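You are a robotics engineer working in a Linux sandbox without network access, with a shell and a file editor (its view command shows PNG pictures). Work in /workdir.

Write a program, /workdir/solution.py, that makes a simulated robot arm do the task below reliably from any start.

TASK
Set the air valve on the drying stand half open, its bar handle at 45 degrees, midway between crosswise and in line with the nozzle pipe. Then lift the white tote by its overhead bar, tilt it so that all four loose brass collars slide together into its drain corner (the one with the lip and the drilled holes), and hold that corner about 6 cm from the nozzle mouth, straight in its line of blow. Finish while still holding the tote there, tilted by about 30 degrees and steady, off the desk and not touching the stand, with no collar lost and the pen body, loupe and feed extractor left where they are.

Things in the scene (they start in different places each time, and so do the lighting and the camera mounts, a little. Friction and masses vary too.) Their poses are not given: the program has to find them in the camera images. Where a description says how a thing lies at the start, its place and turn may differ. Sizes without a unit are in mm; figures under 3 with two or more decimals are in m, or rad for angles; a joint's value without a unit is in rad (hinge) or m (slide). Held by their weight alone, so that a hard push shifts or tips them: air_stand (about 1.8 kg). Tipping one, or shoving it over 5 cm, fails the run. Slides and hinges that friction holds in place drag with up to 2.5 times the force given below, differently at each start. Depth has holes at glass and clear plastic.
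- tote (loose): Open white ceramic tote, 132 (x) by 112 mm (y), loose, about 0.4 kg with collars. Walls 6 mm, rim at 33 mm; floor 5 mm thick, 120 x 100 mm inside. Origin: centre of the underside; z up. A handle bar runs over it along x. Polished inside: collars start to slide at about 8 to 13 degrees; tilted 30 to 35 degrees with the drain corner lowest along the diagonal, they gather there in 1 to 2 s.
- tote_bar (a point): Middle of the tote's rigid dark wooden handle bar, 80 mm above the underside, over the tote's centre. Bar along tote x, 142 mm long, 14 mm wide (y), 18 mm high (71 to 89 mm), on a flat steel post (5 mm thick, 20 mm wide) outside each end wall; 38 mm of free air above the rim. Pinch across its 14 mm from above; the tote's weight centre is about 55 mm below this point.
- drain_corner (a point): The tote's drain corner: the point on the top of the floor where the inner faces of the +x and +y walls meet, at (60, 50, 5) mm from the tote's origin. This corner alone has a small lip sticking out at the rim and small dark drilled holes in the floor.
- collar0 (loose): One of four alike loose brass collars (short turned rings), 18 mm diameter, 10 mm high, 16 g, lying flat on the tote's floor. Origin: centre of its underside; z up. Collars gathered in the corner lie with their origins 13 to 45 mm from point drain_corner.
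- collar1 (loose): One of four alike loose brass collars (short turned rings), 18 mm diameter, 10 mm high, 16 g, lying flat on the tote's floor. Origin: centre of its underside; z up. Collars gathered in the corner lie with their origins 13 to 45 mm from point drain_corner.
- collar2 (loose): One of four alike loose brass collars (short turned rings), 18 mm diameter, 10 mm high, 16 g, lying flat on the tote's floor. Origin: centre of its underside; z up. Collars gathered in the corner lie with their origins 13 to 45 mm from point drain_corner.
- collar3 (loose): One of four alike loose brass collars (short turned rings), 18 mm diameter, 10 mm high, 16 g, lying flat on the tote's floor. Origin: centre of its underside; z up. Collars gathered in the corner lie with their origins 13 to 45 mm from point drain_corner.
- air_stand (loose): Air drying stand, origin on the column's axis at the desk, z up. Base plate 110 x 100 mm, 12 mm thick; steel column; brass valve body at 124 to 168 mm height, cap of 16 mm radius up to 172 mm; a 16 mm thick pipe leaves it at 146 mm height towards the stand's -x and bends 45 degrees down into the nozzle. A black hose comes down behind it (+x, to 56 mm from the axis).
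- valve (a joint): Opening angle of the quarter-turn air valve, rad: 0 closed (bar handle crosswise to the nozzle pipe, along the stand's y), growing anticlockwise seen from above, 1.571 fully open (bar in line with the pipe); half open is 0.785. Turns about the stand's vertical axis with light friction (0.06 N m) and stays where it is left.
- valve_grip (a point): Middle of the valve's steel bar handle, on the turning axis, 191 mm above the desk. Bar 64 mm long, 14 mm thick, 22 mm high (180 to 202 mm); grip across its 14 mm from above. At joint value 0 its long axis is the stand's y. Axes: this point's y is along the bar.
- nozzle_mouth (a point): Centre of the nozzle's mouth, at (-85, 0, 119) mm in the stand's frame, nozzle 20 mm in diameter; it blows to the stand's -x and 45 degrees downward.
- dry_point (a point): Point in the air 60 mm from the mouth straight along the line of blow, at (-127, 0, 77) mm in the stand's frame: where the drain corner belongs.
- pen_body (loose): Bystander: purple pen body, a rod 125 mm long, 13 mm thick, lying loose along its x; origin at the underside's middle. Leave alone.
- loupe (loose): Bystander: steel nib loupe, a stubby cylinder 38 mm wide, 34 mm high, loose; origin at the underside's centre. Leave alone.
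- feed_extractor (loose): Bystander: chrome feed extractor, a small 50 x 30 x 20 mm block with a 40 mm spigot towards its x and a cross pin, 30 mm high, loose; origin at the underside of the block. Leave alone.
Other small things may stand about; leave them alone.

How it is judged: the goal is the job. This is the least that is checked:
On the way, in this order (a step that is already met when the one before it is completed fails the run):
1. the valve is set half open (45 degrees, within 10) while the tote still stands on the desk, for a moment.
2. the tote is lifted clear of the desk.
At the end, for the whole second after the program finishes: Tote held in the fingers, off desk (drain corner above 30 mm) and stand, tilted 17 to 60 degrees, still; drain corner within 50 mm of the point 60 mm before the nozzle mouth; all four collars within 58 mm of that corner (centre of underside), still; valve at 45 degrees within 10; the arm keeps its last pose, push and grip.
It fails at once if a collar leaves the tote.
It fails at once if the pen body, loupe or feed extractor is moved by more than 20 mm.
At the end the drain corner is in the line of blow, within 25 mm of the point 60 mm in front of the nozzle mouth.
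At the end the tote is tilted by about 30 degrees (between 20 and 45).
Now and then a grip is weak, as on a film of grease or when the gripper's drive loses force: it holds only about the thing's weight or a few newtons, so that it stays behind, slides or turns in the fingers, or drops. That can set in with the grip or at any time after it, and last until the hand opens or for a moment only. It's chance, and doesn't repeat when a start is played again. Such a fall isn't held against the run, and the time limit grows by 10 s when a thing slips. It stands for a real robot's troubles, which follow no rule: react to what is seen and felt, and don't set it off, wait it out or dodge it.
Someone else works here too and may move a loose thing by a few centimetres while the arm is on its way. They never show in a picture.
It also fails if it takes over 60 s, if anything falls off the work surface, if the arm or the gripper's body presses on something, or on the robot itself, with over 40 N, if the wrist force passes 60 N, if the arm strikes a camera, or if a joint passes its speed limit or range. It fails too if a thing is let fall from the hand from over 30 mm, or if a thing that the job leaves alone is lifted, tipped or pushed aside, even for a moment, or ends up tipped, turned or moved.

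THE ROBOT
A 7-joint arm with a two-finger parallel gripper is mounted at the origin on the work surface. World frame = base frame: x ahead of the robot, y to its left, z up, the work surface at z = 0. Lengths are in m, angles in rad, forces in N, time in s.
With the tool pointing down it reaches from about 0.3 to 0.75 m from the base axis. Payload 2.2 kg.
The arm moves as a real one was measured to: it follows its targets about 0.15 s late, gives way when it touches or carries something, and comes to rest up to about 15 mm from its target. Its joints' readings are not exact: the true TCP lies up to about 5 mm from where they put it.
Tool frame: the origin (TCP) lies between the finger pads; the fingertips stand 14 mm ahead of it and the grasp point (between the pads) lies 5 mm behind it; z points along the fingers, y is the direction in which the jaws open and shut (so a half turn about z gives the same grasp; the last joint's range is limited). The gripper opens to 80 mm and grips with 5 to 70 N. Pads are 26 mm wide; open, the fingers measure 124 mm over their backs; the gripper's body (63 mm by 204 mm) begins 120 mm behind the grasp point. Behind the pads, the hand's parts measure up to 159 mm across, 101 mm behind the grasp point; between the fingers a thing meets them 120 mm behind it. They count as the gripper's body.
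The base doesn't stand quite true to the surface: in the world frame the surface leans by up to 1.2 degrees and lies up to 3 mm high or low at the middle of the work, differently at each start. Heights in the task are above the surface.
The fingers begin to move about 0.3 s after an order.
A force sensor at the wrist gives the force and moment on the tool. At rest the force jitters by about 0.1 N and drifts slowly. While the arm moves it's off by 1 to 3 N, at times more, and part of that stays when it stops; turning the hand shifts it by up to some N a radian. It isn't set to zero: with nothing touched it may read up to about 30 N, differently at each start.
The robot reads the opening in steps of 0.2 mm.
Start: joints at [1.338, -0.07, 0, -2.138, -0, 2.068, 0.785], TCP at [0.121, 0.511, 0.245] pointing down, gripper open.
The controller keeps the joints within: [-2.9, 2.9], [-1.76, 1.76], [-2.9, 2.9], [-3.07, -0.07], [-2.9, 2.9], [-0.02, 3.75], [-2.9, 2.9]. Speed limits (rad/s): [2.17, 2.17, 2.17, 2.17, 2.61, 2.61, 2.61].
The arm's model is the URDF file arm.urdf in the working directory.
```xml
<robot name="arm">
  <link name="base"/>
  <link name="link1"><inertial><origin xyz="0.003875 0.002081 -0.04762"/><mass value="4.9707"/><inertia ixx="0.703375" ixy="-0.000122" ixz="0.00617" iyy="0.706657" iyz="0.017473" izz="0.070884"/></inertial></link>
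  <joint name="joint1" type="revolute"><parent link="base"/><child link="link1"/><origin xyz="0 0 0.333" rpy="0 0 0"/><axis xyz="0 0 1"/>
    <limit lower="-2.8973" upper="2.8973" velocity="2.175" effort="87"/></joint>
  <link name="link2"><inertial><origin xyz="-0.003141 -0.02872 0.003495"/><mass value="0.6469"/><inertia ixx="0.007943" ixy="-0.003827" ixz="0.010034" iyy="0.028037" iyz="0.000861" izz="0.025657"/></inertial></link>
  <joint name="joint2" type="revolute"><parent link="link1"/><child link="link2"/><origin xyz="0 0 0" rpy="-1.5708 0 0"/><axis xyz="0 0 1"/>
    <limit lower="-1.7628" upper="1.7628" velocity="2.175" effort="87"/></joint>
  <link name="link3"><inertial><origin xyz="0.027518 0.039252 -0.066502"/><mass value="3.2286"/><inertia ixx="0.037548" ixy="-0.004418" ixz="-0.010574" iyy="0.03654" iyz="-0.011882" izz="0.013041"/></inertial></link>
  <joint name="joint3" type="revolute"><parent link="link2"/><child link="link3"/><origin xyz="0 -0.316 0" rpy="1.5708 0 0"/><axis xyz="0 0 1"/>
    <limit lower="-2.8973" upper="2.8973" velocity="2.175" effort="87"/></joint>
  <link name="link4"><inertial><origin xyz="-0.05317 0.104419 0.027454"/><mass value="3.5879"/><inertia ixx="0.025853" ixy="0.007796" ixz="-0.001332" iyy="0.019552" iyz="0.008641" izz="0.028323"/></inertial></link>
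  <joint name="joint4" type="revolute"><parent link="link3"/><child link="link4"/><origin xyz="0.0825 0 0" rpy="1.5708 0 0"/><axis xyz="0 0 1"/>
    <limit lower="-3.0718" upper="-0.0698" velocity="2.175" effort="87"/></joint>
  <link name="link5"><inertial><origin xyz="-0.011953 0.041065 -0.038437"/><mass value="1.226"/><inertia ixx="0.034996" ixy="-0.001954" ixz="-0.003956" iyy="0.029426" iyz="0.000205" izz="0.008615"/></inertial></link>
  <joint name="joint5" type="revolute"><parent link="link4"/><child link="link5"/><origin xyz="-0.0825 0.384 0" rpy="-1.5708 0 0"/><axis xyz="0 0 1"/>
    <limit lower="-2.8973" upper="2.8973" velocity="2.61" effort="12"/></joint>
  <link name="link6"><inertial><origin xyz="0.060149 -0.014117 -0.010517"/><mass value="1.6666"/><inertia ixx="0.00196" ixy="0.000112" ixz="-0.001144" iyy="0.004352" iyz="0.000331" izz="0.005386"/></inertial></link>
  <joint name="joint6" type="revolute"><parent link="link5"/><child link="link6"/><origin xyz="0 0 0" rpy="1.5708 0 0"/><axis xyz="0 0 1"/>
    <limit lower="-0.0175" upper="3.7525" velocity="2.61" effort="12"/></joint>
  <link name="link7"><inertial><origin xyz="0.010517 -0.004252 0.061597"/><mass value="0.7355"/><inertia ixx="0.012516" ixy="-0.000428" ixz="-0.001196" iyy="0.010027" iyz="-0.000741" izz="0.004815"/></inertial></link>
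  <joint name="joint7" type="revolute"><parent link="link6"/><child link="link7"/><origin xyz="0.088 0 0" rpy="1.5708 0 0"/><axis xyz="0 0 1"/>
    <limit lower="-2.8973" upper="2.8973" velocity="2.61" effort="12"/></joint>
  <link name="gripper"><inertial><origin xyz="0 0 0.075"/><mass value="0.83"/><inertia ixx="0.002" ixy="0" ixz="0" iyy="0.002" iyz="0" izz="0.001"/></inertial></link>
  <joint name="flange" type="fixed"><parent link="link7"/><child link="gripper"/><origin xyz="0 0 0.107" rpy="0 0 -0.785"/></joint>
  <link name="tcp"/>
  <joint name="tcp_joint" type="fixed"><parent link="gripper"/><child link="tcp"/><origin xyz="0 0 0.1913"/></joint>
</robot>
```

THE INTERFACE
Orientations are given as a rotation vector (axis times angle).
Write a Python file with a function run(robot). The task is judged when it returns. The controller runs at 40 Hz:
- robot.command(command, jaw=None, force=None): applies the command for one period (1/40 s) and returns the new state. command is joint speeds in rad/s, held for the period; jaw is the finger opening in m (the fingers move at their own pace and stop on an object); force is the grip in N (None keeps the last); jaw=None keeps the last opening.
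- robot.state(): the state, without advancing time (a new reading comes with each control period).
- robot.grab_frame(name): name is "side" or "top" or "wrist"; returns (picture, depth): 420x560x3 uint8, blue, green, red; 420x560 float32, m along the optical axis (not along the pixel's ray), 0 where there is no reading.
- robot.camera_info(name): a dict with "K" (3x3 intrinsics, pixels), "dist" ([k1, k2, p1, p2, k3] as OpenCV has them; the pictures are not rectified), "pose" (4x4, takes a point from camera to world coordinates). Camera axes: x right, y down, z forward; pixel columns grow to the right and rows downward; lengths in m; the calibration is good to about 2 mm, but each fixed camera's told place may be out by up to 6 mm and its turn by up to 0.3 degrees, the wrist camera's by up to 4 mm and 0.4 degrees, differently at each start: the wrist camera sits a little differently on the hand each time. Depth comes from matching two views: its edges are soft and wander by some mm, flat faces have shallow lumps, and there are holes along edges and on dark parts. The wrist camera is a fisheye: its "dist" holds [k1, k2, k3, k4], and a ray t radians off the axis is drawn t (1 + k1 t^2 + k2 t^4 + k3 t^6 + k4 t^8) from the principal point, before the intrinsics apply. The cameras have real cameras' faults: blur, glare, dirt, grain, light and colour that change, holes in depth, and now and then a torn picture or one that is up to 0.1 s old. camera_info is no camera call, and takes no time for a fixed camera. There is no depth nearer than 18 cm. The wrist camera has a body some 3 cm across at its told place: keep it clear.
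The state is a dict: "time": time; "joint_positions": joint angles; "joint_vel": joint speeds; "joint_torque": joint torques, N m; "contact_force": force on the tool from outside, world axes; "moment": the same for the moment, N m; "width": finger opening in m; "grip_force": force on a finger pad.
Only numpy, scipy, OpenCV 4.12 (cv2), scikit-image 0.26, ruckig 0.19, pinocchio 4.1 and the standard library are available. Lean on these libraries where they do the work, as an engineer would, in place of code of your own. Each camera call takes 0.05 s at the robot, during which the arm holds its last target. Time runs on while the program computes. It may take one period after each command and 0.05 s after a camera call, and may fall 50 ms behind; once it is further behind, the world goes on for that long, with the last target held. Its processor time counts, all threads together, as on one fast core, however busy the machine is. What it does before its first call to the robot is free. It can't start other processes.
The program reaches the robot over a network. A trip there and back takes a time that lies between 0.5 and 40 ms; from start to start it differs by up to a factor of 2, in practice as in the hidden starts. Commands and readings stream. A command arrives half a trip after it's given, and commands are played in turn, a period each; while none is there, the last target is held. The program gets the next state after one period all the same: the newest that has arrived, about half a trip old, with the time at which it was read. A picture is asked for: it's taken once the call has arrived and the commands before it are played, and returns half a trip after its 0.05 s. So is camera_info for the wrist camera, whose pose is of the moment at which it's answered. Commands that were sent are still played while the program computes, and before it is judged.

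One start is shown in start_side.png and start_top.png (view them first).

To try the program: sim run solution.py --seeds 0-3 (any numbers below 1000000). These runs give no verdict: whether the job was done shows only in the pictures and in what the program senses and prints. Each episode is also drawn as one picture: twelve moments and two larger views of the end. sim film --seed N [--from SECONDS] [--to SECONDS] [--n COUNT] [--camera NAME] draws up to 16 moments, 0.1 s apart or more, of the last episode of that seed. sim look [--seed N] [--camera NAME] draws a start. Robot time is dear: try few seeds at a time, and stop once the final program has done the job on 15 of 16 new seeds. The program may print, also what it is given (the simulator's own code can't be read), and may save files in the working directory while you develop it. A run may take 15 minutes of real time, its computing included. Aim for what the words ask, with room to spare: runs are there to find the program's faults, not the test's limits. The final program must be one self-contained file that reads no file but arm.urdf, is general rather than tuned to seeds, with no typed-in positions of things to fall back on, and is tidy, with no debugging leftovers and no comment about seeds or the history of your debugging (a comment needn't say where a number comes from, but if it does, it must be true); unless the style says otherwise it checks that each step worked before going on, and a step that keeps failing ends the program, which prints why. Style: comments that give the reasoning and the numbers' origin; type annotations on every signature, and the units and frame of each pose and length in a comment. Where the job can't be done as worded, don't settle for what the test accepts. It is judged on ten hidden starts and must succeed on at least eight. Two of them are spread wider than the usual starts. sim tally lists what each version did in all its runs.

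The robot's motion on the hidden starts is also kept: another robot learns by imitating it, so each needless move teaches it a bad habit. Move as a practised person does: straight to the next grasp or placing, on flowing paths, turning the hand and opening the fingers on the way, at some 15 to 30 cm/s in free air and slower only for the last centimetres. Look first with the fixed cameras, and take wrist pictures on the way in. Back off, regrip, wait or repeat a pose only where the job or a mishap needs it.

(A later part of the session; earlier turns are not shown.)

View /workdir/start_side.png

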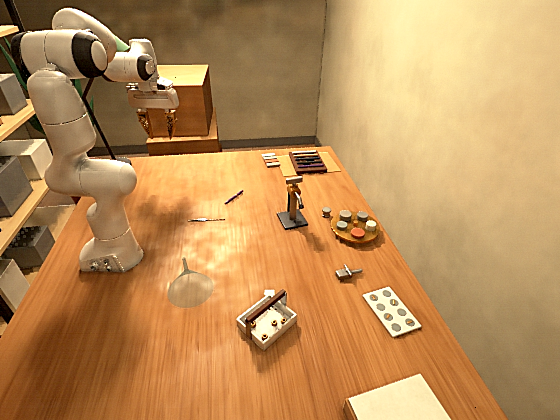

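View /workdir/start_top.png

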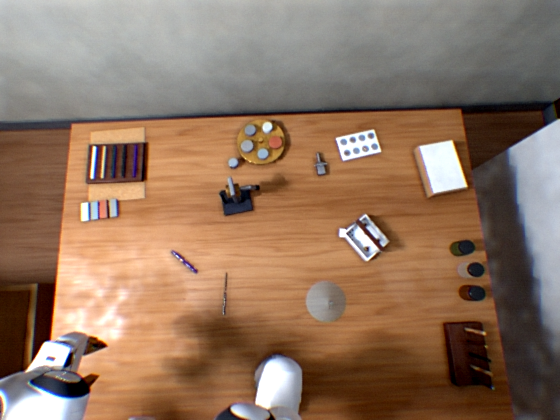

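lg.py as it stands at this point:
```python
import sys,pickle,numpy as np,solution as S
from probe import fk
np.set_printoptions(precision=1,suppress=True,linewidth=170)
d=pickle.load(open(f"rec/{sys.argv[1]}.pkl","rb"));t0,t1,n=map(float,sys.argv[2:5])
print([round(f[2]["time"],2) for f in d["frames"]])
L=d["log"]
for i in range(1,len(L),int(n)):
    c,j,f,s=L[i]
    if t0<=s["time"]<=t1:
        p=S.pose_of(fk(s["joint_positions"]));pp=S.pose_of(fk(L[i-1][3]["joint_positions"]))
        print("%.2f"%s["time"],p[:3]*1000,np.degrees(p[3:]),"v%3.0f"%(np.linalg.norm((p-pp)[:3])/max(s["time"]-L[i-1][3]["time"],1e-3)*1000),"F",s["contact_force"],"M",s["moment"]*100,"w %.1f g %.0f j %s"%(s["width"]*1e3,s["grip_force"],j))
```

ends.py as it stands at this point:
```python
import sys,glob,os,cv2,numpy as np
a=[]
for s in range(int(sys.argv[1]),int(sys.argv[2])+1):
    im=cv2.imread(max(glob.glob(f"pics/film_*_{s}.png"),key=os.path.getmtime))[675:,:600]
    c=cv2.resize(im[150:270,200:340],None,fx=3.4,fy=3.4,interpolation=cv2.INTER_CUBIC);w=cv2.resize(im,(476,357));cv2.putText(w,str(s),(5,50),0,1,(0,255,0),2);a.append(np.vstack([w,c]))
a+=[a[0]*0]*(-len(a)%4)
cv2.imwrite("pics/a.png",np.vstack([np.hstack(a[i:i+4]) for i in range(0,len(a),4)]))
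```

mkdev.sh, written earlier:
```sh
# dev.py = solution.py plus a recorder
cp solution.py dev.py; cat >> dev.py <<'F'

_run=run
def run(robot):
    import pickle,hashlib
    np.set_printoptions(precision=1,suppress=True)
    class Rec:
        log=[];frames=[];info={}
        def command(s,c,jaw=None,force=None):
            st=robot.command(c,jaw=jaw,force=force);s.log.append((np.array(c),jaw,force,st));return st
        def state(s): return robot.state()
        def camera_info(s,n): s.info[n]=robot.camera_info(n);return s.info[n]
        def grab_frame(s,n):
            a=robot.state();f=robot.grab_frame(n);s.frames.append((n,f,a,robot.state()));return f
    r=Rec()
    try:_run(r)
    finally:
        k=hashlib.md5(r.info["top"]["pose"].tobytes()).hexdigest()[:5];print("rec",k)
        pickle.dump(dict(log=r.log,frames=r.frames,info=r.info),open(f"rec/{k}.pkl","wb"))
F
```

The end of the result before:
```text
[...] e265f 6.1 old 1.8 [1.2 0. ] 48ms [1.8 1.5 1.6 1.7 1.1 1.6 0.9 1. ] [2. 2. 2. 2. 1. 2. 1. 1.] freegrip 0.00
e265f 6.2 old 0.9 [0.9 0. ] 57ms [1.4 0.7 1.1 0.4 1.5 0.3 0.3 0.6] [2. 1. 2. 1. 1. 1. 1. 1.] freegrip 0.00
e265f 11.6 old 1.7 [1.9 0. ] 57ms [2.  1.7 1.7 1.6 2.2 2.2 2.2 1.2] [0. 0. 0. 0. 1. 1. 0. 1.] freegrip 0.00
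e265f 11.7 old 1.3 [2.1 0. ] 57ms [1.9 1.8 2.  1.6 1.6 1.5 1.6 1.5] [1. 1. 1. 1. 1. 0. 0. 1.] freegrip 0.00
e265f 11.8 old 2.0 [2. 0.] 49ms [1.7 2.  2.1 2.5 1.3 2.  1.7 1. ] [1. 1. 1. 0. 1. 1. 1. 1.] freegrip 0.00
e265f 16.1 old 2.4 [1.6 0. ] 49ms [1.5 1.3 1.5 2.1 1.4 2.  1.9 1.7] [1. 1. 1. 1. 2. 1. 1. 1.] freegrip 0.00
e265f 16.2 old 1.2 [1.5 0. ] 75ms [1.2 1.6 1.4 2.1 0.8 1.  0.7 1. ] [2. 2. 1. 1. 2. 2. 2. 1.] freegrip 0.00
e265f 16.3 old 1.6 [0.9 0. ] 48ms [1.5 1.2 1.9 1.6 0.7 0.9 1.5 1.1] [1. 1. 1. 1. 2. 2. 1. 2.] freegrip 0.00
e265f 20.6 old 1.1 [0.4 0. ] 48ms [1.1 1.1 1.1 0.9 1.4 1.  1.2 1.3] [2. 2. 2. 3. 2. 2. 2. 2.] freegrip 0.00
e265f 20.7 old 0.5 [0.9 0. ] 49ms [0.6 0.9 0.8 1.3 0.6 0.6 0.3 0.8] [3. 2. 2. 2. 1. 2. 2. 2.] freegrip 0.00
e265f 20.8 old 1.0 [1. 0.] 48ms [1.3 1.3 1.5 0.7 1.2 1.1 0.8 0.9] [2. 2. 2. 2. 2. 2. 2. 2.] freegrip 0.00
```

```bash
cd /workdir && sh mkdev.sh && sim run dev.py --seeds 203-203 2>&1 | tail; k=$(ls -t rec | head -1 | sed 's/.pkl//'); python lg.py $k 3.3 13.5 5
```

```text
seed 203: ran (18.77 s, 0.2 s of it while the program computed)
  peaks (forces smoothed over 0.04 s; joint_speed as a share of its limit): {'wrist_N': 13.78, 'joint_speed': 0.42}; upsets: ['air_stand was moved 23 mm at 3.8 s']
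  printed:
    setting the valve: the stand was moved as the hand came down
    Done, as far as the cameras tell: valve at 47 degrees, tote tilted by 32 degrees, drain corner 2 mm from the dry point.
    rec f8653
seed 203 drawn, picture: /workdir/pics/film_59_203.png
1 run
[0.0, 2.78, 2.87, 3.67, 4.83, 6.47, 7.2, 8.36, 9.77, 12.35, 15.61, 16.86, 17.32]
3.40 [605.  251.1 239.5] [-1.1  0.8 18.5] v 85 F [-3.5  7.2  3.4] M [-9.3 -3.2  5.7] w 79.9 g 0 j 0.08
3.52 [609.1 249.  225.8] [-1.2  1.  16.6] v129 F [-3.9  6.9  2.5] M [-6.1 -6.6  6.1] w 79.9 g 0 j 0.08
3.65 [614.7 247.1 210.7] [-1.2  0.9 14.4] v126 F [-3.2  8.1  2. ] M [ -7.1 -10.9   5.7] w 79.9 g 0 j 0.08
3.86 [621.6 245.5 193.5] [-1.2  0.8 11.6] v 43 F [-3.1  7.2  1.3] M [ -9.  -13.3   6.1] w 79.9 g 0 j 0.0
3.98 [623.1 246.2 192.9] [-1.2  0.5 10.9] v 21 F [-3.   7.2  2.1] M [ -6.  -10.7   6.3] w 79.9 g 0 j 0.0
4.11 [624.8 247.8 193.5] [-1.1  0.1 10.5] v 18 F [-3.8  7.6  2.5] M [-5.7 -7.1  6.5] w 79.6 g 0 j 0.0
4.23 [626.2 248.9 194. ] [-1.  -0.2 10.3] v 13 F [-3.5  7.6  2.4] M [-7.6 -6.   6.4] w 69.9 g 0 j 0.0
4.36 [627.1 249.4 194.2] [-0.8 -0.4 10.2] v  6 F [-3.3  7.2  2.3] M [-8.7 -5.3  6.1] w 57.6 g 0 j 0.0
4.48 [626.6 253.5 194.2] [-0.3 -0.5 10.2] v 42 F [-3.  10.9  0.3] M [97.3 -6.4  5.4] w 45.2 g 2 j 0.0
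4.61 [625.8 257.9 194.4] [ 0.1 -0.6 10.3] v 30 F [-4.  12.2  3. ] M [128.9  18.    7.5] w 32.7 g 2 j 0.0
4.73 [625.  261.8 194.8] [ 0.4 -0.7 10.4] v 32 F [-4.6 12.4  4.4] M [144.1  32.6   8.2] w 20.2 g 3 j 0.0
4.94 [624.1 264.9 194.9] [ 0.6 -0.7 10.6] v  7 F [-2.6 10.4  0.4] M [ 66.9 -32.3   3.6] w 11.8 g 40 j 0.08
5.07 [624.1 265.  194.9] [ 0.6 -0.7 10.6] v  1 F [-2.4 10.4  0.3] M [ 62.5 -32.3   1. ] w 11.8 g 40 j 0.08
5.19 [624.  265.5 194.8] [ 0.6 -0.7 10.6] v  7 F [-2.4  9.8  0.4] M [ 49.5 -38.9   2.5] w 11.8 g 40 j 0.08
5.32 [623.8 266.8 194.4] [ 0.7 -0.7 10.6] v 15 F [-2.9 10.3 -0.4] M [ 73.5 -32.3   5.9] w 15.4 g 2 j 0.08
5.44 [623.9 266.8 194.4] [ 0.7 -0.7 10.6] v  2 F [-3.2  7.3  2.6] M [-12.   -7.    6.2] w 26.8 g 0 j 0.08
5.57 [624.3 265.9 194.4] [ 0.7 -0.7 10.5] v 18 F [-3.8  7.9  2.3] M [-9.  -2.2  7. ] w 39.1 g 0 j 0.08
5.69 [627.8 263.1 197. ] [ 0.8 -1.  10.2] v 64 F [-4.3  7.4  1.6] M [-20.1   2.1   5.3] w 51.7 g 0 j 0.08
5.82 [633.7 262.7 208. ] [ 0.9 -1.8 10. ] v124 F [-3.   7.   1.7] M [-20.4  -6.3   4.4] w 64.2 g 0 j 0.08
5.94 [634.9 263.1 226.2] [ 1.  -2.1 10. ] v149 F [-3.3  7.7  2.8] M [-16.8  -6.5   4.4] w 76.5 g 0 j 0.08
6.07 [632.7 262.4 239.4] [ 1.  -2.  10.1] v 72 F [-3.   8.4  3.4] M [-15.5  -7.5   4.6] w 79.8 g 0 j 0.08
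6.19 [627.7 262.7 241.4] [ 0.9 -1.4 10.2] v 53 F [-2.7  7.1  2.8] M [-23.7  -9.7   4.1] w 79.9 g 0 j 0.08
6.32 [618.3 267.9 238.2] [ 0.7 -0.7 10.1] v111 F [-3.7  7.4  2.1] M [-15.7  -9.3   5.8] w 79.9 g 0 j 0.08
6.44 [606.1 273.7 237.3] [ 0.5 -0.2 10. ] v 97 F [-4.3  7.8  1.8] M [-6.1 -1.   6.9] w 79.9 g 0 j 0.08
6.65 [595.  271.7 240.4] [-0.   0.   9.8] v 40 F [-3.5  6.8  2.7] M [-15.6  -4.7   6.2] w 79.9 g 0 j 0.08
6.78 [592.2 269.1 240.5] [-0.3  0.1  9.7] v 31 F [-3.5  7.8  2.2] M [-9.4 -7.6  6.9] w 79.9 g 0 j 0.08
6.90 [590.1 265.8 237.2] [-0.6  0.5  9.8] v 51 F [-4.5  7.6  2.6] M [-8.9 -5.3  7.1] w 79.9 g 0 j 0.08
7.03 [589.9 263.  230.3] [-0.9  0.5  9.7] v 71 F [-4.3  7.4  2.7] M [-10.1  -5.    6.7] w 79.9 g 0 j 0.08
7.15 [593.3 262.1 219. ] [-0.9  0.4  9.6] v111 F [-3.7  7.6  2. ] M [-9.  -5.3  5.4] w 79.9 g 0 j 0.08
7.36 [601.6 262.5 196.6] [-1.   0.2  9.8] v 86 F [-3.2  7.9  0.9] M [ -8.4 -11.6   6.4] w 79.9 g 0 j 0.0
7.48 [604.3 263.1 193.1] [-1.  0. 10.] v 25 F [-3.7  7.   1.3] M [-8.1 -6.6  7.4] w 79.9 g 0 j 0.0
7.61 [607.7 264.  195.4] [-0.9 -0.3 10.5] v 38 F [-3.5  7.5  2.2] M [-8.7 -6.2  6.3] w 79.9 g 0 j 0.0
7.73 [611.4 264.6 197.3] [-0.8 -0.6 11. ] v 29 F [-3.6  7.4  2.9] M [-9.  -5.9  5.3] w 72.3 g 0 j 0.0
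7.86 [614.3 265.  196.5] [-0.8 -0.7 11.5] v 25 F [-3.6  7.4  2.3] M [-8.7 -7.2  6.4] w 60.2 g 0 j 0.0
7.98 [616.3 265.6 194.3] [-0.9 -0.7 11.8] v 23 F [-3.4  7.4  1.9] M [-8.1 -4.9  6.3] w 47.7 g 0 j 0.0
8.11 [617.6 266.2 192.7] [-0.9 -0.7 11.9] v 12 F [-3.   7.2  2.1] M [-7.2 -5.3  3.8] w 35.1 g 0 j 0.0
8.23 [618.2 266.4 192.5] [-0.9 -0.7 11.9] v  3 F [-3.3  7.1  1.9] M [-8.6 -3.6  5.4] w 22.7 g 0 j 0.0
8.36 [618.2 266.9 192.7] [-0.8 -0.7 12. ] v 12 F [-2.9  6.3  2.3] M [-62.6 -35.6  -3.2] w 11.9 g 40 j 0.0
8.57 [618.2 266.8 192.7] [-0.8 -0.7 12. ] v  0 F [-3.7  8.   2.1] M [15.7  0.1 -1.6] w 11.9 g 40 j 0.0
8.69 [618.2 266.8 192.7] [-0.8 -0.7 12. ] v  1 F [-3.8  7.8  3.1] M [10.8  8.9 -3.9] w 11.9 g 40 j 0.0
8.82 [618.2 266.9 192.5] [-0.9 -0.7 12.2] v  2 F [-4.9  7.3  8. ] M [-11.5  32.5  -7.3] w 11.9 g 40 j 0.0
8.94 [618.1 267.  192.3] [-0.9 -0.6 15.3] v  2 F [-5.2  7.1 11.6] M [-26.4  40.7  -8.9] w 11.9 g 40 j 0.0
9.07 [618.  267.2 192.3] [-0.8 -0.5 21.3] v  2 F [-4.9  7.9 12.2] M [-16.2  30.   -9.2] w 11.9 g 40 j 0.0
9.19 [617.9 267.4 192.2] [-0.7 -0.4 28.6] v  2 F [-5.3  6.5 11. ] M [-11.4  29.6 -11.1] w 11.9 g 40 j 0.0
9.32 [617.8 267.7 192.2] [-0.6 -0.4 36.4] v  2 F [-5.5  7.1 10.8] M [-14.6  51.4 -12.4] w 11.9 g 40 j 0.0
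9.44 [617.7 267.9 192.2] [-0.6 -0.3 43.4] v  2 F [-7.4  7.2 13.1] M [-25.1  89.5 -12.1] w 11.9 g 40 j 0.0
9.57 [617.5 268.1 192.2] [-0.6 -0.3 47.7] v  2 F [-7.5  6.2 13.6] M [-40.1 100.1 -12. ] w 11.9 g 40 j 0.0
9.69 [617.4 268.2 192.1] [-0.6 -0.2 50. ] v  1 F [-7.8  5.4 14.7] M [-53.  107.1 -14.1] w 11.9 g 40 j 0.0
9.90 [617.3 268.2 192. ] [-0.6 -0.2 51.3] v  0 F [-5.4  6.5 14.5] M [-22.9  47.5 -14.6] w 11.9 g 40 j 0.08
10.03 [617.3 268.2 192.1] [-0.6 -0.2 51.3] v  1 F [-5.5  6.5 14. ] M [-23.   44.5 -13.9] w 11.9 g 40 j 0.08
10.15 [617.3 268.2 192.3] [-0.6 -0.2 51.3] v  2 F [-4.   7.   7.9] M [ -3.1  -1.2 -14.5] w 11.9 g 40 j 0.08
10.28 [617.2 268.1 192.2] [-0.6 -0.2 51.3] v  8 F [-3.8  6.3  2. ] M [-14.9  -0.8  -3.9] w 17.3 g 0 j 0.08
10.40 [617.4 267.8 192.9] [-0.6 -0.3 51.3] v 20 F [-3.8  6.4  1.1] M [-18.6   2.1  -6.3] w 29.2 g 0 j 0.08
10.53 [620.3 268.9 202. ] [-1.  -1.  51.3] v121 F [-3.5  7.2  0.4] M [-17.2  -4.   -4. ] w 41.7 g 0 j 0.08
10.65 [621.9 269.4 222.4] [-1.3 -1.5 51.3] v182 F [-3.7  7.   0.9] M [-14.3  -1.7  -3.8] w 54.1 g 0 j 0.08
10.78 [620.5 265.8 242.1] [-1.4 -1.6 51. ] v138 F [-3.6  8.3  3.1] M [-0.   2.3 -2.2] w 66.6 g 0 j 0.08
10.90 [620.7 250.4 250. ] [-1.4 -1.2 49.8] v174 F [-3.8  9.   4.2] M [ 5.   3.5 -2.2] w 77.9 g 0 j 0.08
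11.03 [622.2 219.7 247.3] [-1.4 -0.4 47.1] v291 F [-4.   7.9  2.5] M [-0.5 -6.6 -2. ] w 79.9 g 0 j 0.08
11.15 [620.3 180.2 244.7] [-1.2  0.5 43.5] v322 F [-3.3  6.4  2.1] M [-14.4  -9.5  -2.5] w 79.9 g 0 j 0.08
11.28 [615.2 141.8 246.2] [-1.1  1.1 39.7] v301 F [-3.5  6.8  2.6] M [-12.8  -9.    0.7] w 79.9 g 0 j 0.08
11.40 [608.5 106.2 248.1] [-0.9  1.4 35.8] v284 F [-3.6  6.8  2.1] M [-9.3 -7.1  0.3] w 79.9 g 0 j 0.08
11.53 [603.4  71.3 248.4] [-0.9  1.5 32. ] v283 F [-3.9  7.4  2.3] M [-8.5 -7.   0.1] w 79.9 g 0 j 0.08
11.65 [599.4  36.1 247.6] [-0.9  1.4 28. ] v285 F [-4.7  7.1  2.2] M [-8.  -9.6  1.7] w 79.9 g 0 j 0.08
11.78 [595.5   0.8 245. ] [-0.9  1.3 24.1] v285 F [-4.4  7.7  3.1] M [-6.7 -9.6  2.9] w 79.9 g 0 j 0.08
11.90 [591.  -34.  234.6] [-1.   1.2 20.3] v303 F [-3.3  7.2  3.3] M [-10.7 -15.8   5.2] w 79.9 g 0 j 0.08
12.03 [584.  -65.8 214.4] [-1.   1.2 16.7] v304 F [-4.5  6.9  2.6] M [-21.5  -8.3   4.5] w 79.9 g 0 j 0.08
12.15 [579.  -87.1 186.8] [-0.9  1.1 14.1] v267 F [-3.4  5.9  2.4] M [-27.   -4.1   2.4] w 79.9 g 0 j 0.08
12.28 [577.8 -94.4 157.6] [-0.8  1.1 12.8] v228 F [-4.7  5.8  1.6] M [-21.   -5.9   5.1] w 79.9 g 0 j 0.08
12.48 [580.2 -90.2 123.2] [-0.9  0.9 12.4] v 98 F [-3.   8.3  0.6] M [-1.3 -8.8  6.2] w 79.9 g 0 j 0.08
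12.61 [582.1 -90.2 119.5] [-0.9  0.7 12.2] v 15 F [-3.7  7.8  1.9] M [-6.5 -4.3  6.1] w 79.9 g 0 j 0.08
12.73 [584.1 -90.8 120.1] [-0.9  0.2 11.8] v 15 F [-3.5  7.4  2.7] M [-8.  -6.5  7. ] w 79.9 g 0 j 0.08
12.86 [586.1 -91.4 117.3] [-0.9 -0.1 11.6] v 51 F [-4.2  7.4  3.2] M [-6.  -6.8  5.8] w 79.9 g 0 j 0.0
12.98 [588.9 -93.  106.4] [-0.9 -0.2 11.5] v112 F [-4.1  8.4  2.9] M [-7.5 -0.5  5.4] w 79.9 g 0 j 0.0
13.11 [594.2 -95.3  92.2] [-1.  -0.3 11.4] v124 F [-4.2  7.1  2.3] M [-6.5 -4.   7.4] w 78.4 g 0 j 0.0
13.23 [600.7 -97.5  80.5] [-1.  -0.3 11.4] v 91 F [-2.7  7.1  2. ] M [-9.4 -7.8  5.6] w 67.5 g 0 j 0.0
13.36 [605.6 -98.9  75.4] [-1.  -0.3 11.5] v 41 F [-3.3  7.5  1.6] M [-9.  -5.1  5.2] w 55.2 g 0 j 0.0
13.48 [610.  -99.3  76.2] [-1.1 -0.5 11.7] v 34 F [-3.   7.5  2.1] M [-7.9 -5.6  5. ] w 42.7 g 0 j 0.0
```

```bash
cd /workdir && awk 'length>120' solution.py | wc -l; grep -n "stand_turn\|DBG\|seed" solution.py; python -m pyflakes solution.py 2>/dev/null; md5sum solution.py; sim run solution.py --seeds 300-303 2>&1 | grep -v drawn; sim run solution.py --seeds 304-307 2>&1 | grep -v drawn; python ends.py 300 307
```

View /workdir/pics/a.png

```text
0
fb3b85478c57a1b93083f3ffb0d33a5b  solution.py
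seed 300: ran (16.72 s, 0.05 s of it while the program computed)
  peaks (forces smoothed over 0.04 s; joint_speed as a share of its limit): {'wrist_N': 10.82, 'joint_speed': 0.41}; upsets: ['air_stand was moved 15 mm at 3.0 s']
  printed:
    setting the valve: the stand was moved as the hand came down
    Done, as far as the cameras tell: valve at 46 degrees, tote tilted by 32 degrees, drain corner 2 mm from the dry point.
seed 301: ran (16.48 s, 0.05 s of it while the program computed)
  peaks (forces smoothed over 0.04 s; joint_speed as a share of its limit): {'wrist_N': 11.92, 'joint_speed': 0.4}; upsets: ['air_stand was moved 23 mm at 2.5 s']
  printed:
    Done, as far as the cameras tell: valve at 47 degrees, tote tilted by 32 degrees, drain corner 1 mm from the dry point.
seed 302: ran (20.38 s, 0.05 s of it while the program computed)
  peaks (forces smoothed over 0.04 s; joint_speed as a share of its limit): {'wrist_N': 14.76, 'joint_speed': 0.41}; upsets: ['air_stand was moved 35 mm at 2.0 s']
  printed:
    presenting the tote: the grip has gone weak
    Done, as far as the cameras tell: valve at 46 degrees, tote tilted by 32 degrees, drain corner 3 mm from the dry point.
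seed 303: ran (15.59 s, 0.05 s of it while the program computed)
  peaks (forces smoothed over 0.04 s; joint_speed as a share of its limit): {'wrist_N': 13.3, 'joint_speed': 0.43}
  printed:
    Done, as far as the cameras tell: valve at 46 degrees, tote tilted by 32 degrees, drain corner 2 mm from the dry point.
4 run
seed 304: ran (29.82 s, 0.05 s of it while the program computed)
  peaks (forces smoothed over 0.04 s; joint_speed as a share of its limit): {'wrist_N': 12.98, 'joint_speed': 0.42}
  printed:
    presenting the tote: the grip has gone weak
    presenting the tote: the tote has turned or slid in the fingers
    Done, as far as the cameras tell: valve at 46 degrees, tote tilted by 32 degrees, drain corner 4 mm from the dry point.
seed 305: ran (16.27 s, 0.06 s of it while the program computed)
  peaks (forces smoothed over 0.04 s; joint_speed as a share of its limit): {'wrist_N': 14.16, 'joint_speed': 0.43}; upsets: ['air_stand was moved 32 mm at 2.4 s']
  printed:
    Done, as far as the cameras tell: valve at 47 degrees, tote tilted by 32 degrees, drain corner 2 mm from the dry point.
seed 306: ran (15.93 s, 0.05 s of it while the program computed)
  peaks (forces smoothed over 0.04 s; joint_speed as a share of its limit): {'wrist_N': 12.8, 'joint_speed': 0.43}; upsets: ['air_stand was moved 31 mm at 1.9 s']
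  printed:
    Done, as far as the cameras tell: valve at 46 degrees, tote tilted by 32 degrees, drain corner 2 mm from the dry point.
seed 307: ran (16.73 s, 0.05 s of it while the program computed)
  peaks (forces smoothed over 0.04 s; joint_speed as a share of its limit): {'wrist_N': 11.22, 'joint_speed': 0.43}
  printed:
    Done, as far as the cameras tell: valve at 47 degrees, tote tilted by 32 degrees, drain corner 3 mm from the dry point.
4 run
```

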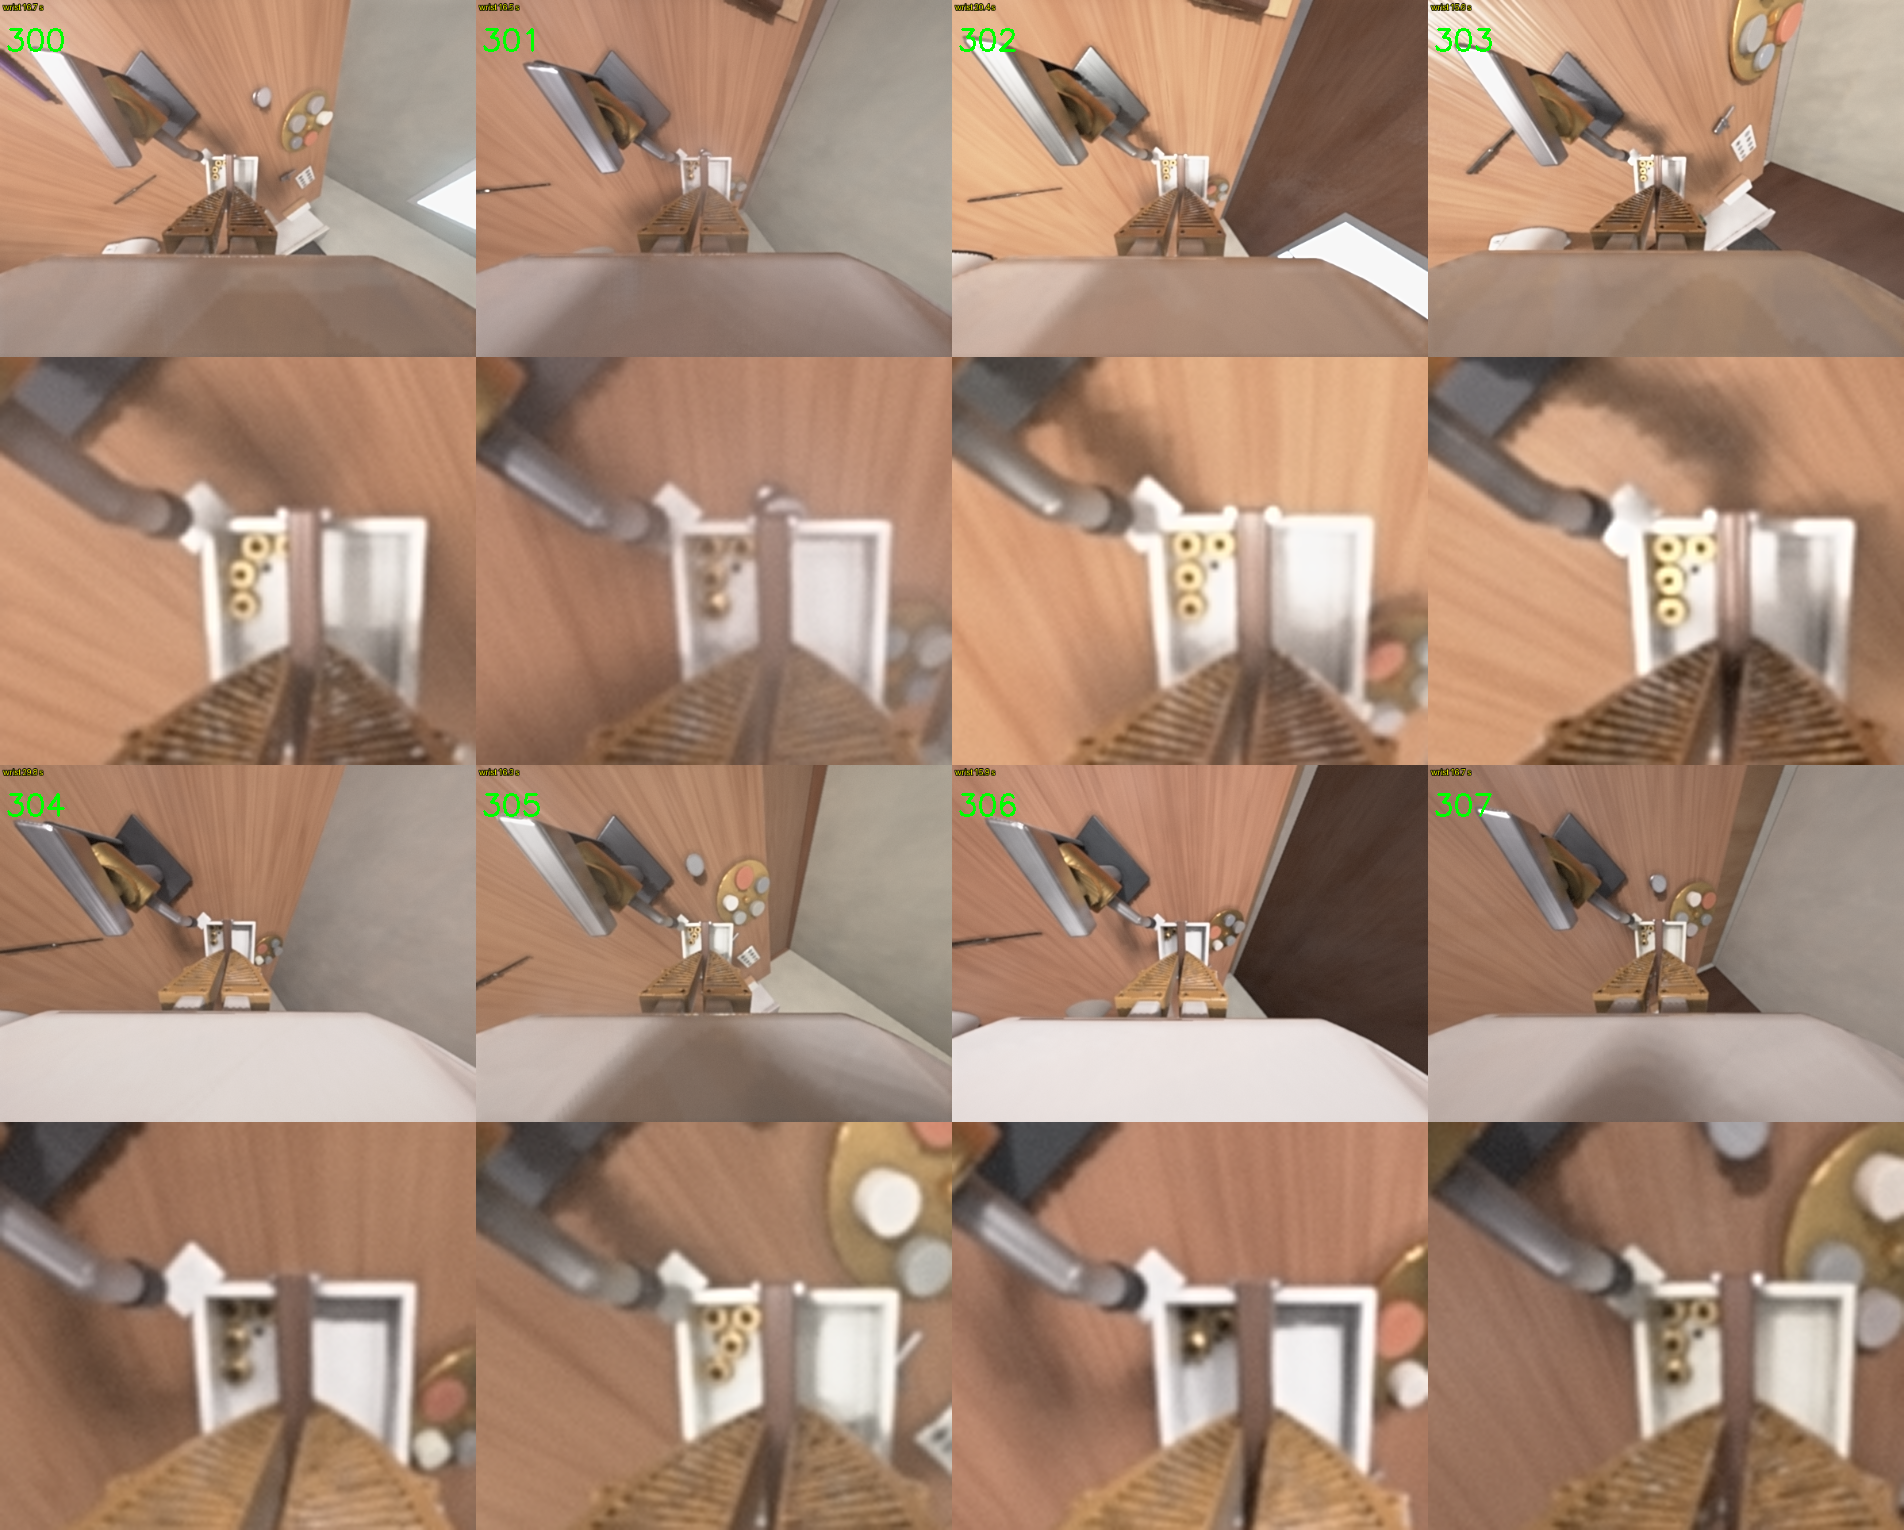

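```bash
cd /workdir && sim film --seed 304 --from 9 --to 26 --n 16 --camera wrist; sim film --seed 302 --from 8.5 --to 14.5 --n 16 --camera side; ls -t pics | head -4
```

```text
picture: /workdir/pics/part_2_304.png
picture: /workdir/pics/part_3_302.png
part_3_302.png
part_2_304.png
a.png
film_67_307.png
```

View /workdir/pics/part_2_304.png

View /workdir/pics/part_3_302.png

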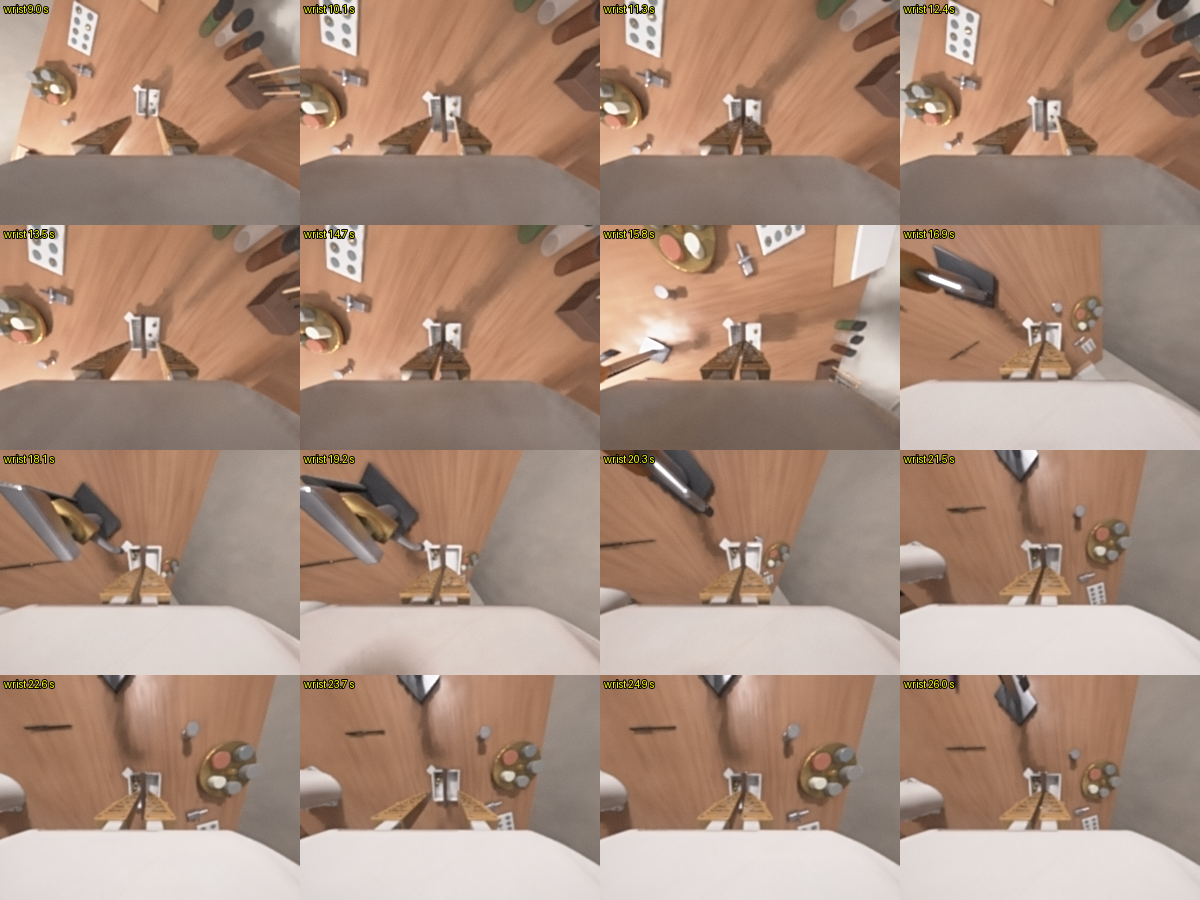

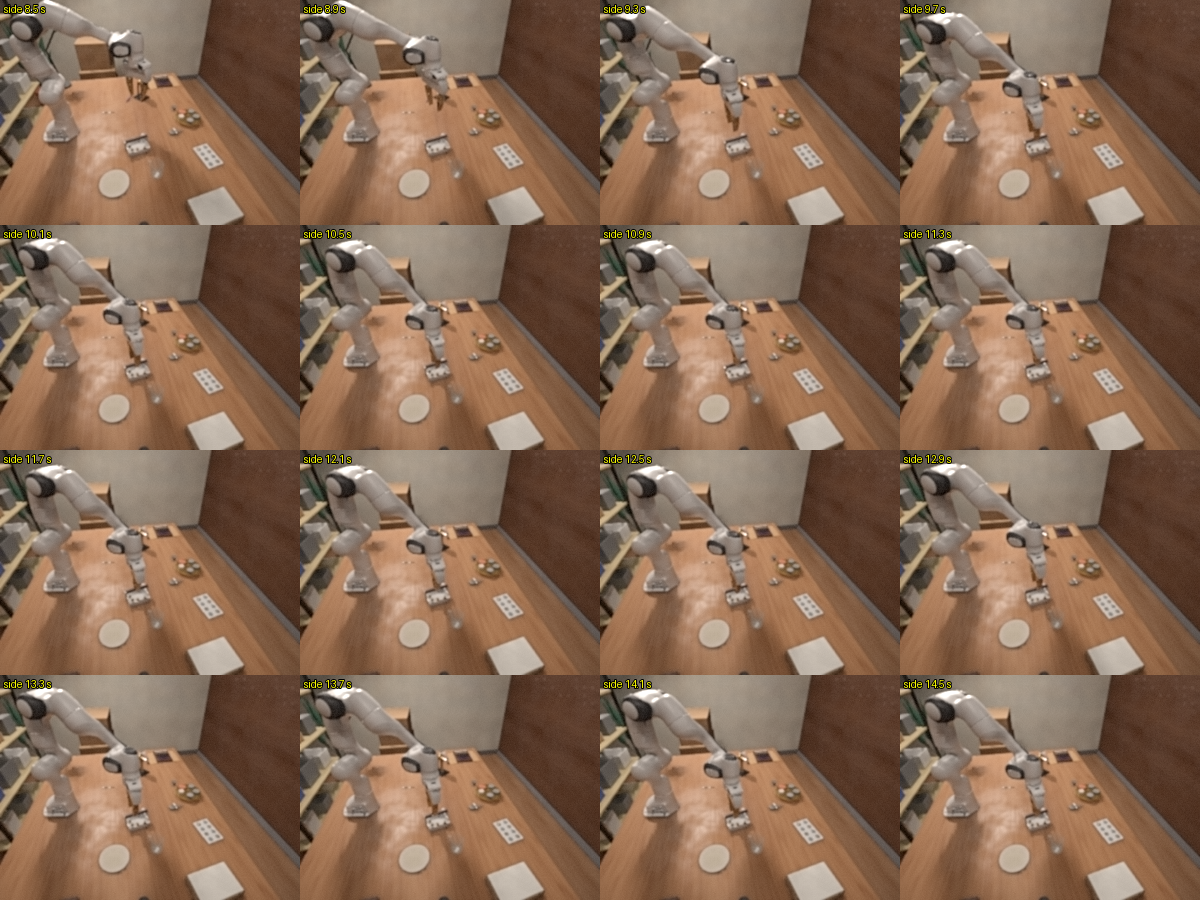

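```bash
cd /workdir && sim run dev.py --seeds 302-302 2>&1 | grep -v drawn; sim run dev.py --seeds 304-304 2>&1 | grep -v drawn;  k=$(ls -t rec | head -1 | sed 's/.pkl//'); python lg.py $k 9.9 11.3 1
```

```text
seed 302: ran (16.72 s, 0.18 s of it while the program computed)
  peaks (forces smoothed over 0.04 s; joint_speed as a share of its limit): {'wrist_N': 13.89, 'joint_speed': 0.41}; upsets: ['air_stand was moved 35 mm at 2.1 s']
  printed:
    Done, as far as the cameras tell: valve at 48 degrees, tote tilted by 32 degrees, drain corner 3 mm from the dry point.
    rec 3b3b8
1 run
seed 304: ran (16.45 s, 0.05 s of it while the program computed)
  peaks (forces smoothed over 0.04 s; joint_speed as a share of its limit): {'wrist_N': 12.98, 'joint_speed': 0.42}
  printed:
    Done, as far as the cameras tell: valve at 46 degrees, tote tilted by 31 degrees, drain corner 2 mm from the dry point.
    rec 121e1
1 run
[0.0, 2.44, 3.2, 4.33, 5.72, 9.19, 13.44, 14.62, 15.06]
9.92 [ 409.6 -277.2   92.3] [  0.    0.2 -56. ] v124 F [ 3.2 -0.3  1.1] M [16.1 -5.3  0.9] w 79.9 g 0 j 0.0
9.94 [ 410.6 -278.4   89.6] [  0.    0.2 -56. ] v123 F [ 2.6 -0.6  1. ] M [15.5 -6.3  1. ] w 79.2 g 0 j 0.0
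9.97 [ 411.6 -279.6   87. ] [ -0.    0.2 -56. ] v121 F [ 2.9 -0.5  1.1] M [15.3 -8.8 -0.3] w 77.9 g 0 j 0.0
9.99 [ 412.5 -280.8   84.5] [ -0.1   0.2 -56.1] v117 F [ 3.2 -0.3  0.7] M [14.2 -8.7 -0.1] w 75.9 g 0 j 0.0
10.02 [ 413.5 -281.9   82.2] [ -0.1   0.2 -56.1] v111 F [3.1 0.4 0.9] M [12.5 -8.3 -0.4] w 73.9 g 0 j 0.0
10.04 [ 414.4 -282.9   80. ] [ -0.1   0.2 -56.1] v103 F [2.8 0.7 1. ] M [ 14.2 -10.6  -1.4] w 71.6 g 0 j 0.0
10.07 [ 415.3 -283.9   78.1] [ -0.2   0.3 -56.1] v 94 F [3.5 1.  1. ] M [11.9 -8.8  0.8] w 69.2 g 0 j 0.0
10.09 [ 416.1 -284.8   76.4] [ -0.2   0.3 -56.1] v 84 F [3.  1.1 0.8] M [10.7 -9.9 -0.1] w 66.8 g 0 j 0.0
10.12 [ 416.9 -285.6   74.9] [ -0.2   0.3 -56.1] v 73 F [3.  0.6 0.8] M [13.3 -9.2 -0.4] w 64.4 g 0 j 0.0
10.14 [ 417.6 -286.2   73.8] [ -0.2   0.3 -56.1] v 61 F [2.8 0.5 0.5] M [11.3 -9.7 -0.7] w 61.8 g 0 j 0.0
10.17 [ 418.3 -286.8   72.9] [ -0.3   0.4 -56. ] v 50 F [2.8 0.3 0.7] M [ 12.4 -10.7  -1.5] w 59.3 g 0 j 0.0
10.19 [ 419.  -287.3   72.3] [ -0.3   0.4 -56. ] v 42 F [2.9 0.6 0.6] M [14.7 -7.5 -0.6] w 56.9 g 0 j 0.0
10.22 [ 419.7 -287.8   71.9] [ -0.3   0.4 -56. ] v 38 F [3.  0.7 0.5] M [14.  -8.6 -0.7] w 54.3 g 0 j 0.0
10.24 [ 420.5 -288.3   71.7] [ -0.3   0.4 -55.9] v 36 F [2.8 0.6 0.7] M [ 15.2 -10.   -0.7] w 51.9 g 0 j 0.0
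10.27 [ 421.2 -288.7   71.7] [ -0.3   0.3 -55.9] v 35 F [2.9 0.7 1.1] M [15.2 -8.5 -0.1] w 49.3 g 0 j 0.0
10.29 [ 422.  -289.1   71.8] [ -0.2   0.3 -55.8] v 34 F [2.9 0.2 1.3] M [ 12.5 -10.    1.7] w 46.9 g 0 j 0.0
10.32 [ 422.7 -289.5   72. ] [ -0.2   0.2 -55.7] v 33 F [2.9 0.2 1. ] M [ 13.7 -10.5  -0.1] w 44.3 g 0 j 0.0
10.34 [ 423.3 -289.8   72.3] [ -0.2   0.2 -55.7] v 31 F [2.9 0.3 0.9] M [13.5 -8.9  0.3] w 41.9 g 0 j 0.0
10.37 [ 423.9 -290.1   72.6] [ -0.2   0.1 -55.6] v 28 F [3.  0.3 1.1] M [ 13.9 -10.9   1.1] w 39.3 g 0 j 0.0
10.39 [ 424.4 -290.3   72.8] [ -0.2   0.1 -55.5] v 25 F [3.1 0.3 1.3] M [ 14.1 -10.7  -0.5] w 36.8 g 0 j 0.0
10.42 [ 424.9 -290.5   73.1] [ -0.1   0.1 -55.5] v 21 F [3.2 0.7 1.4] M [14.  -9.3  0.7] w 34.4 g 0 j 0.0
10.44 [ 425.2 -290.7   73.3] [ -0.1   0.  -55.4] v 17 F [3.3 0.5 1.7] M [ 14.8 -10.2   1.5] w 31.8 g 0 j 0.0
10.47 [ 425.5 -290.8   73.5] [ -0.1   0.  -55.3] v 13 F [3.1 0.7 1.5] M [14.4 -9.9  0.8] w 29.4 g 0 j 0.0
10.49 [ 425.6 -290.9   73.6] [ -0.1  -0.  -55.3] v  9 F [3.2 0.6 1.2] M [15.1 -9.2 -0.5] w 26.8 g 0 j 0.0
10.52 [ 425.8 -290.9   73.7] [ -0.1  -0.  -55.2] v  6 F [3.  0.7 1.3] M [14.  -9.7 -0.2] w 24.4 g 0 j 0.0
10.54 [ 425.8 -291.    73.7] [ -0.1  -0.  -55.2] v  3 F [1.5 0.2 1.4] M [-4.1 35.2  6.7] w 21.8 g 0 j 0.0
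10.57 [ 425.7 -291.1   73.6] [ -0.1  -0.  -55.1] v  6 F [ 2.  -0.1  1.8] M [-5.4 22.9  0.9] w 19.4 g 1 j 0.0
10.59 [ 425.6 -291.3   73.6] [ -0.1  -0.  -55.1] v  8 F [2.5 0.4 1.8] M [12.1  8.7 -0.3] w 16.8 g 0 j 0.0
10.62 [ 425.5 -291.4   73.5] [ -0.1  -0.  -55.1] v  8 F [2.2 0.4 1.8] M [ 7.7  8.5 -0.6] w 14.4 g 0 j 0.0
10.64 [ 425.4 -291.6   73.5] [ -0.1  -0.  -55. ] v  5 F [2.8 0.7 1.9] M [19.9  0.1  0.9] w 11.9 g 24 j 0.0
10.67 [ 425.4 -291.6   73.5] [ -0.1   0.  -55. ] v  0 F [2.8 0.3 2.1] M [5.3 4.1 0.4] w 11.4 g 65 j 0.0
10.69 [ 425.4 -291.6   73.5] [ -0.1   0.  -55. ] v  0 F [2.8 0.2 1.9] M [ 7.   2.8 -2.1] w 11.4 g 65 j 0.0
10.72 [ 425.4 -291.6   73.5] [ -0.1   0.  -55. ] v  0 F [2.7 0.2 1.9] M [ 4.9  2.9 -1.5] w 11.4 g 65 j 0.0
10.74 [ 425.4 -291.6   73.5] [ -0.1   0.  -55. ] v  0 F [2.7 0.2 1.9] M [ 5.9  3.7 -4. ] w 11.4 g 65 j 0.0
10.77 [ 425.4 -291.6   73.5] [ -0.1   0.  -54.9] v  0 F [2.7 0.2 1.9] M [ 5.4  3.  -3. ] w 11.4 g 65 j 0.0
10.79 [ 425.4 -291.5   73.5] [ -0.1   0.  -54.9] v  0 F [2.7 0.1 2.1] M [ 5.4  4.5 -3.4] w 11.4 g 65 j 0.0
10.82 [ 425.4 -291.5   73.5] [ -0.1   0.  -54.9] v  0 F [2.7 0.1 2. ] M [ 2.9  4.7 -1.7] w 11.4 g 65 j 0.0
10.84 [ 425.4 -291.5   73.5] [ -0.1   0.  -54.9] v  0 F [2.7 0.2 1.8] M [ 2.6  5.2 -3.4] w 11.4 g 65 j 0.0
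10.87 [ 425.4 -291.5   73.5] [ -0.1   0.  -54.9] v  0 F [2.5 0.1 1.9] M [ 1.6  7.  -2.1] w 11.4 g 65 j 0.0
10.89 [ 425.4 -291.6   73.5] [ -0.1   0.  -54.9] v  1 F [2.3 0.3 1.5] M [ 4.8 12.5 -1.8] w 11.4 g 65 j 0.0
10.92 [ 425.5 -291.6   73.6] [ -0.1  -0.  -54.9] v  1 F [2.1 0.2 1.1] M [ 7.3 14.4 -2.1] w 11.4 g 65 j 0.0
10.94 [ 425.5 -291.6   73.6] [ -0.1  -0.  -54.9] v  3 F [ 2.6  0.1 -0.3] M [8.9 7.3 0.1] w 11.4 g 65 j 0.0
10.97 [ 425.6 -291.6   73.6] [ -0.1  -0.  -54.9] v  4 F [ 2.9  0.3 -2.1] M [12.5 -2.4  0. ] w 11.4 g 65 j 0.0
10.99 [ 425.7 -291.5   73.7] [ -0.1  -0.  -54.9] v  6 F [ 2.7  0.6 -2.3] M [16.5  0.3 -1.4] w 10.4 g 52 j 0.0
11.02 [ 425.9 -291.5   73.9] [ -0.1   0.  -54.9] v 11 F [ 2.6  0.9 -2.6] M [20.6  0.4  0.7] w 11.1 g 36 j 0.0
11.04 [ 426.2 -291.5   74.3] [ -0.1   0.  -54.9] v 20 F [ 2.   1.  -2.2] M [22.4  3.  -0.6] w 11.4 g 32 j 0.0
11.07 [ 426.8 -291.6   75.1] [ -0.1   0.  -54.9] v 37 F [ 1.7  1.2 -2.6] M [25.   9.9  0.1] w 11.4 g 31 j 0.0
11.09 [ 427.4 -291.9   76.2] [ -0.1   0.1 -54.9] v 53 F [ 1.9  1.5 -3.7] M [31.9 -0.9  1.2] w 10.4 g 66 j 0.0
11.12 [ 428.1 -292.2   77.8] [ -0.1   0.1 -54.9] v 69 F [ 2.4  1.2 -4. ] M [14.6 -3.7 -0.3] w 9.9 g 65 j 0.0
11.14 [ 428.9 -292.6   79.9] [ -0.1   0.1 -54.8] v 91 F [ 2.5  0.6 -4.5] M [13.1 -6.4  0.2] w 9.7 g 65 j 0.0
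11.17 [ 429.7 -293.    82.5] [ -0.1   0.1 -54.8] v114 F [ 2.8  0.7 -4.4] M [13.7 -7.9 -0.9] w 9.7 g 65 j 0.0
11.19 [ 430.6 -293.5   85.7] [ -0.1   0.1 -54.8] v135 F [ 2.9  1.3 -4.2] M [ 14.5 -10.3  -0.6] w 9.7 g 65 j 0.0
11.22 [ 431.4 -294.    89.5] [ -0.    0.1 -54.8] v155 F [ 3.9  0.6 -3.7] M [ 13.2 -11.1  -0.6] w 9.7 g 65 j 0.0
11.24 [ 432.2 -294.4   93.7] [ -0.    0.1 -54.8] v172 F [ 4.1  0.5 -3.8] M [  9.4 -13.1   0.1] w 9.7 g 65 j 0.0
11.27 [ 432.9 -294.7   98.3] [  0.    0.1 -54.8] v186 F [ 4.   0.4 -2.4] M [  5.7 -14.2   0.1] w 9.7 g 65 j 0.0
11.29 [ 433.5 -294.9  103.1] [  0.    0.1 -54.8] v195 F [ 3.8 -0.3 -1.8] M [  3.2 -12.3  -0.8] w 9.7 g 65 j 0.0
```

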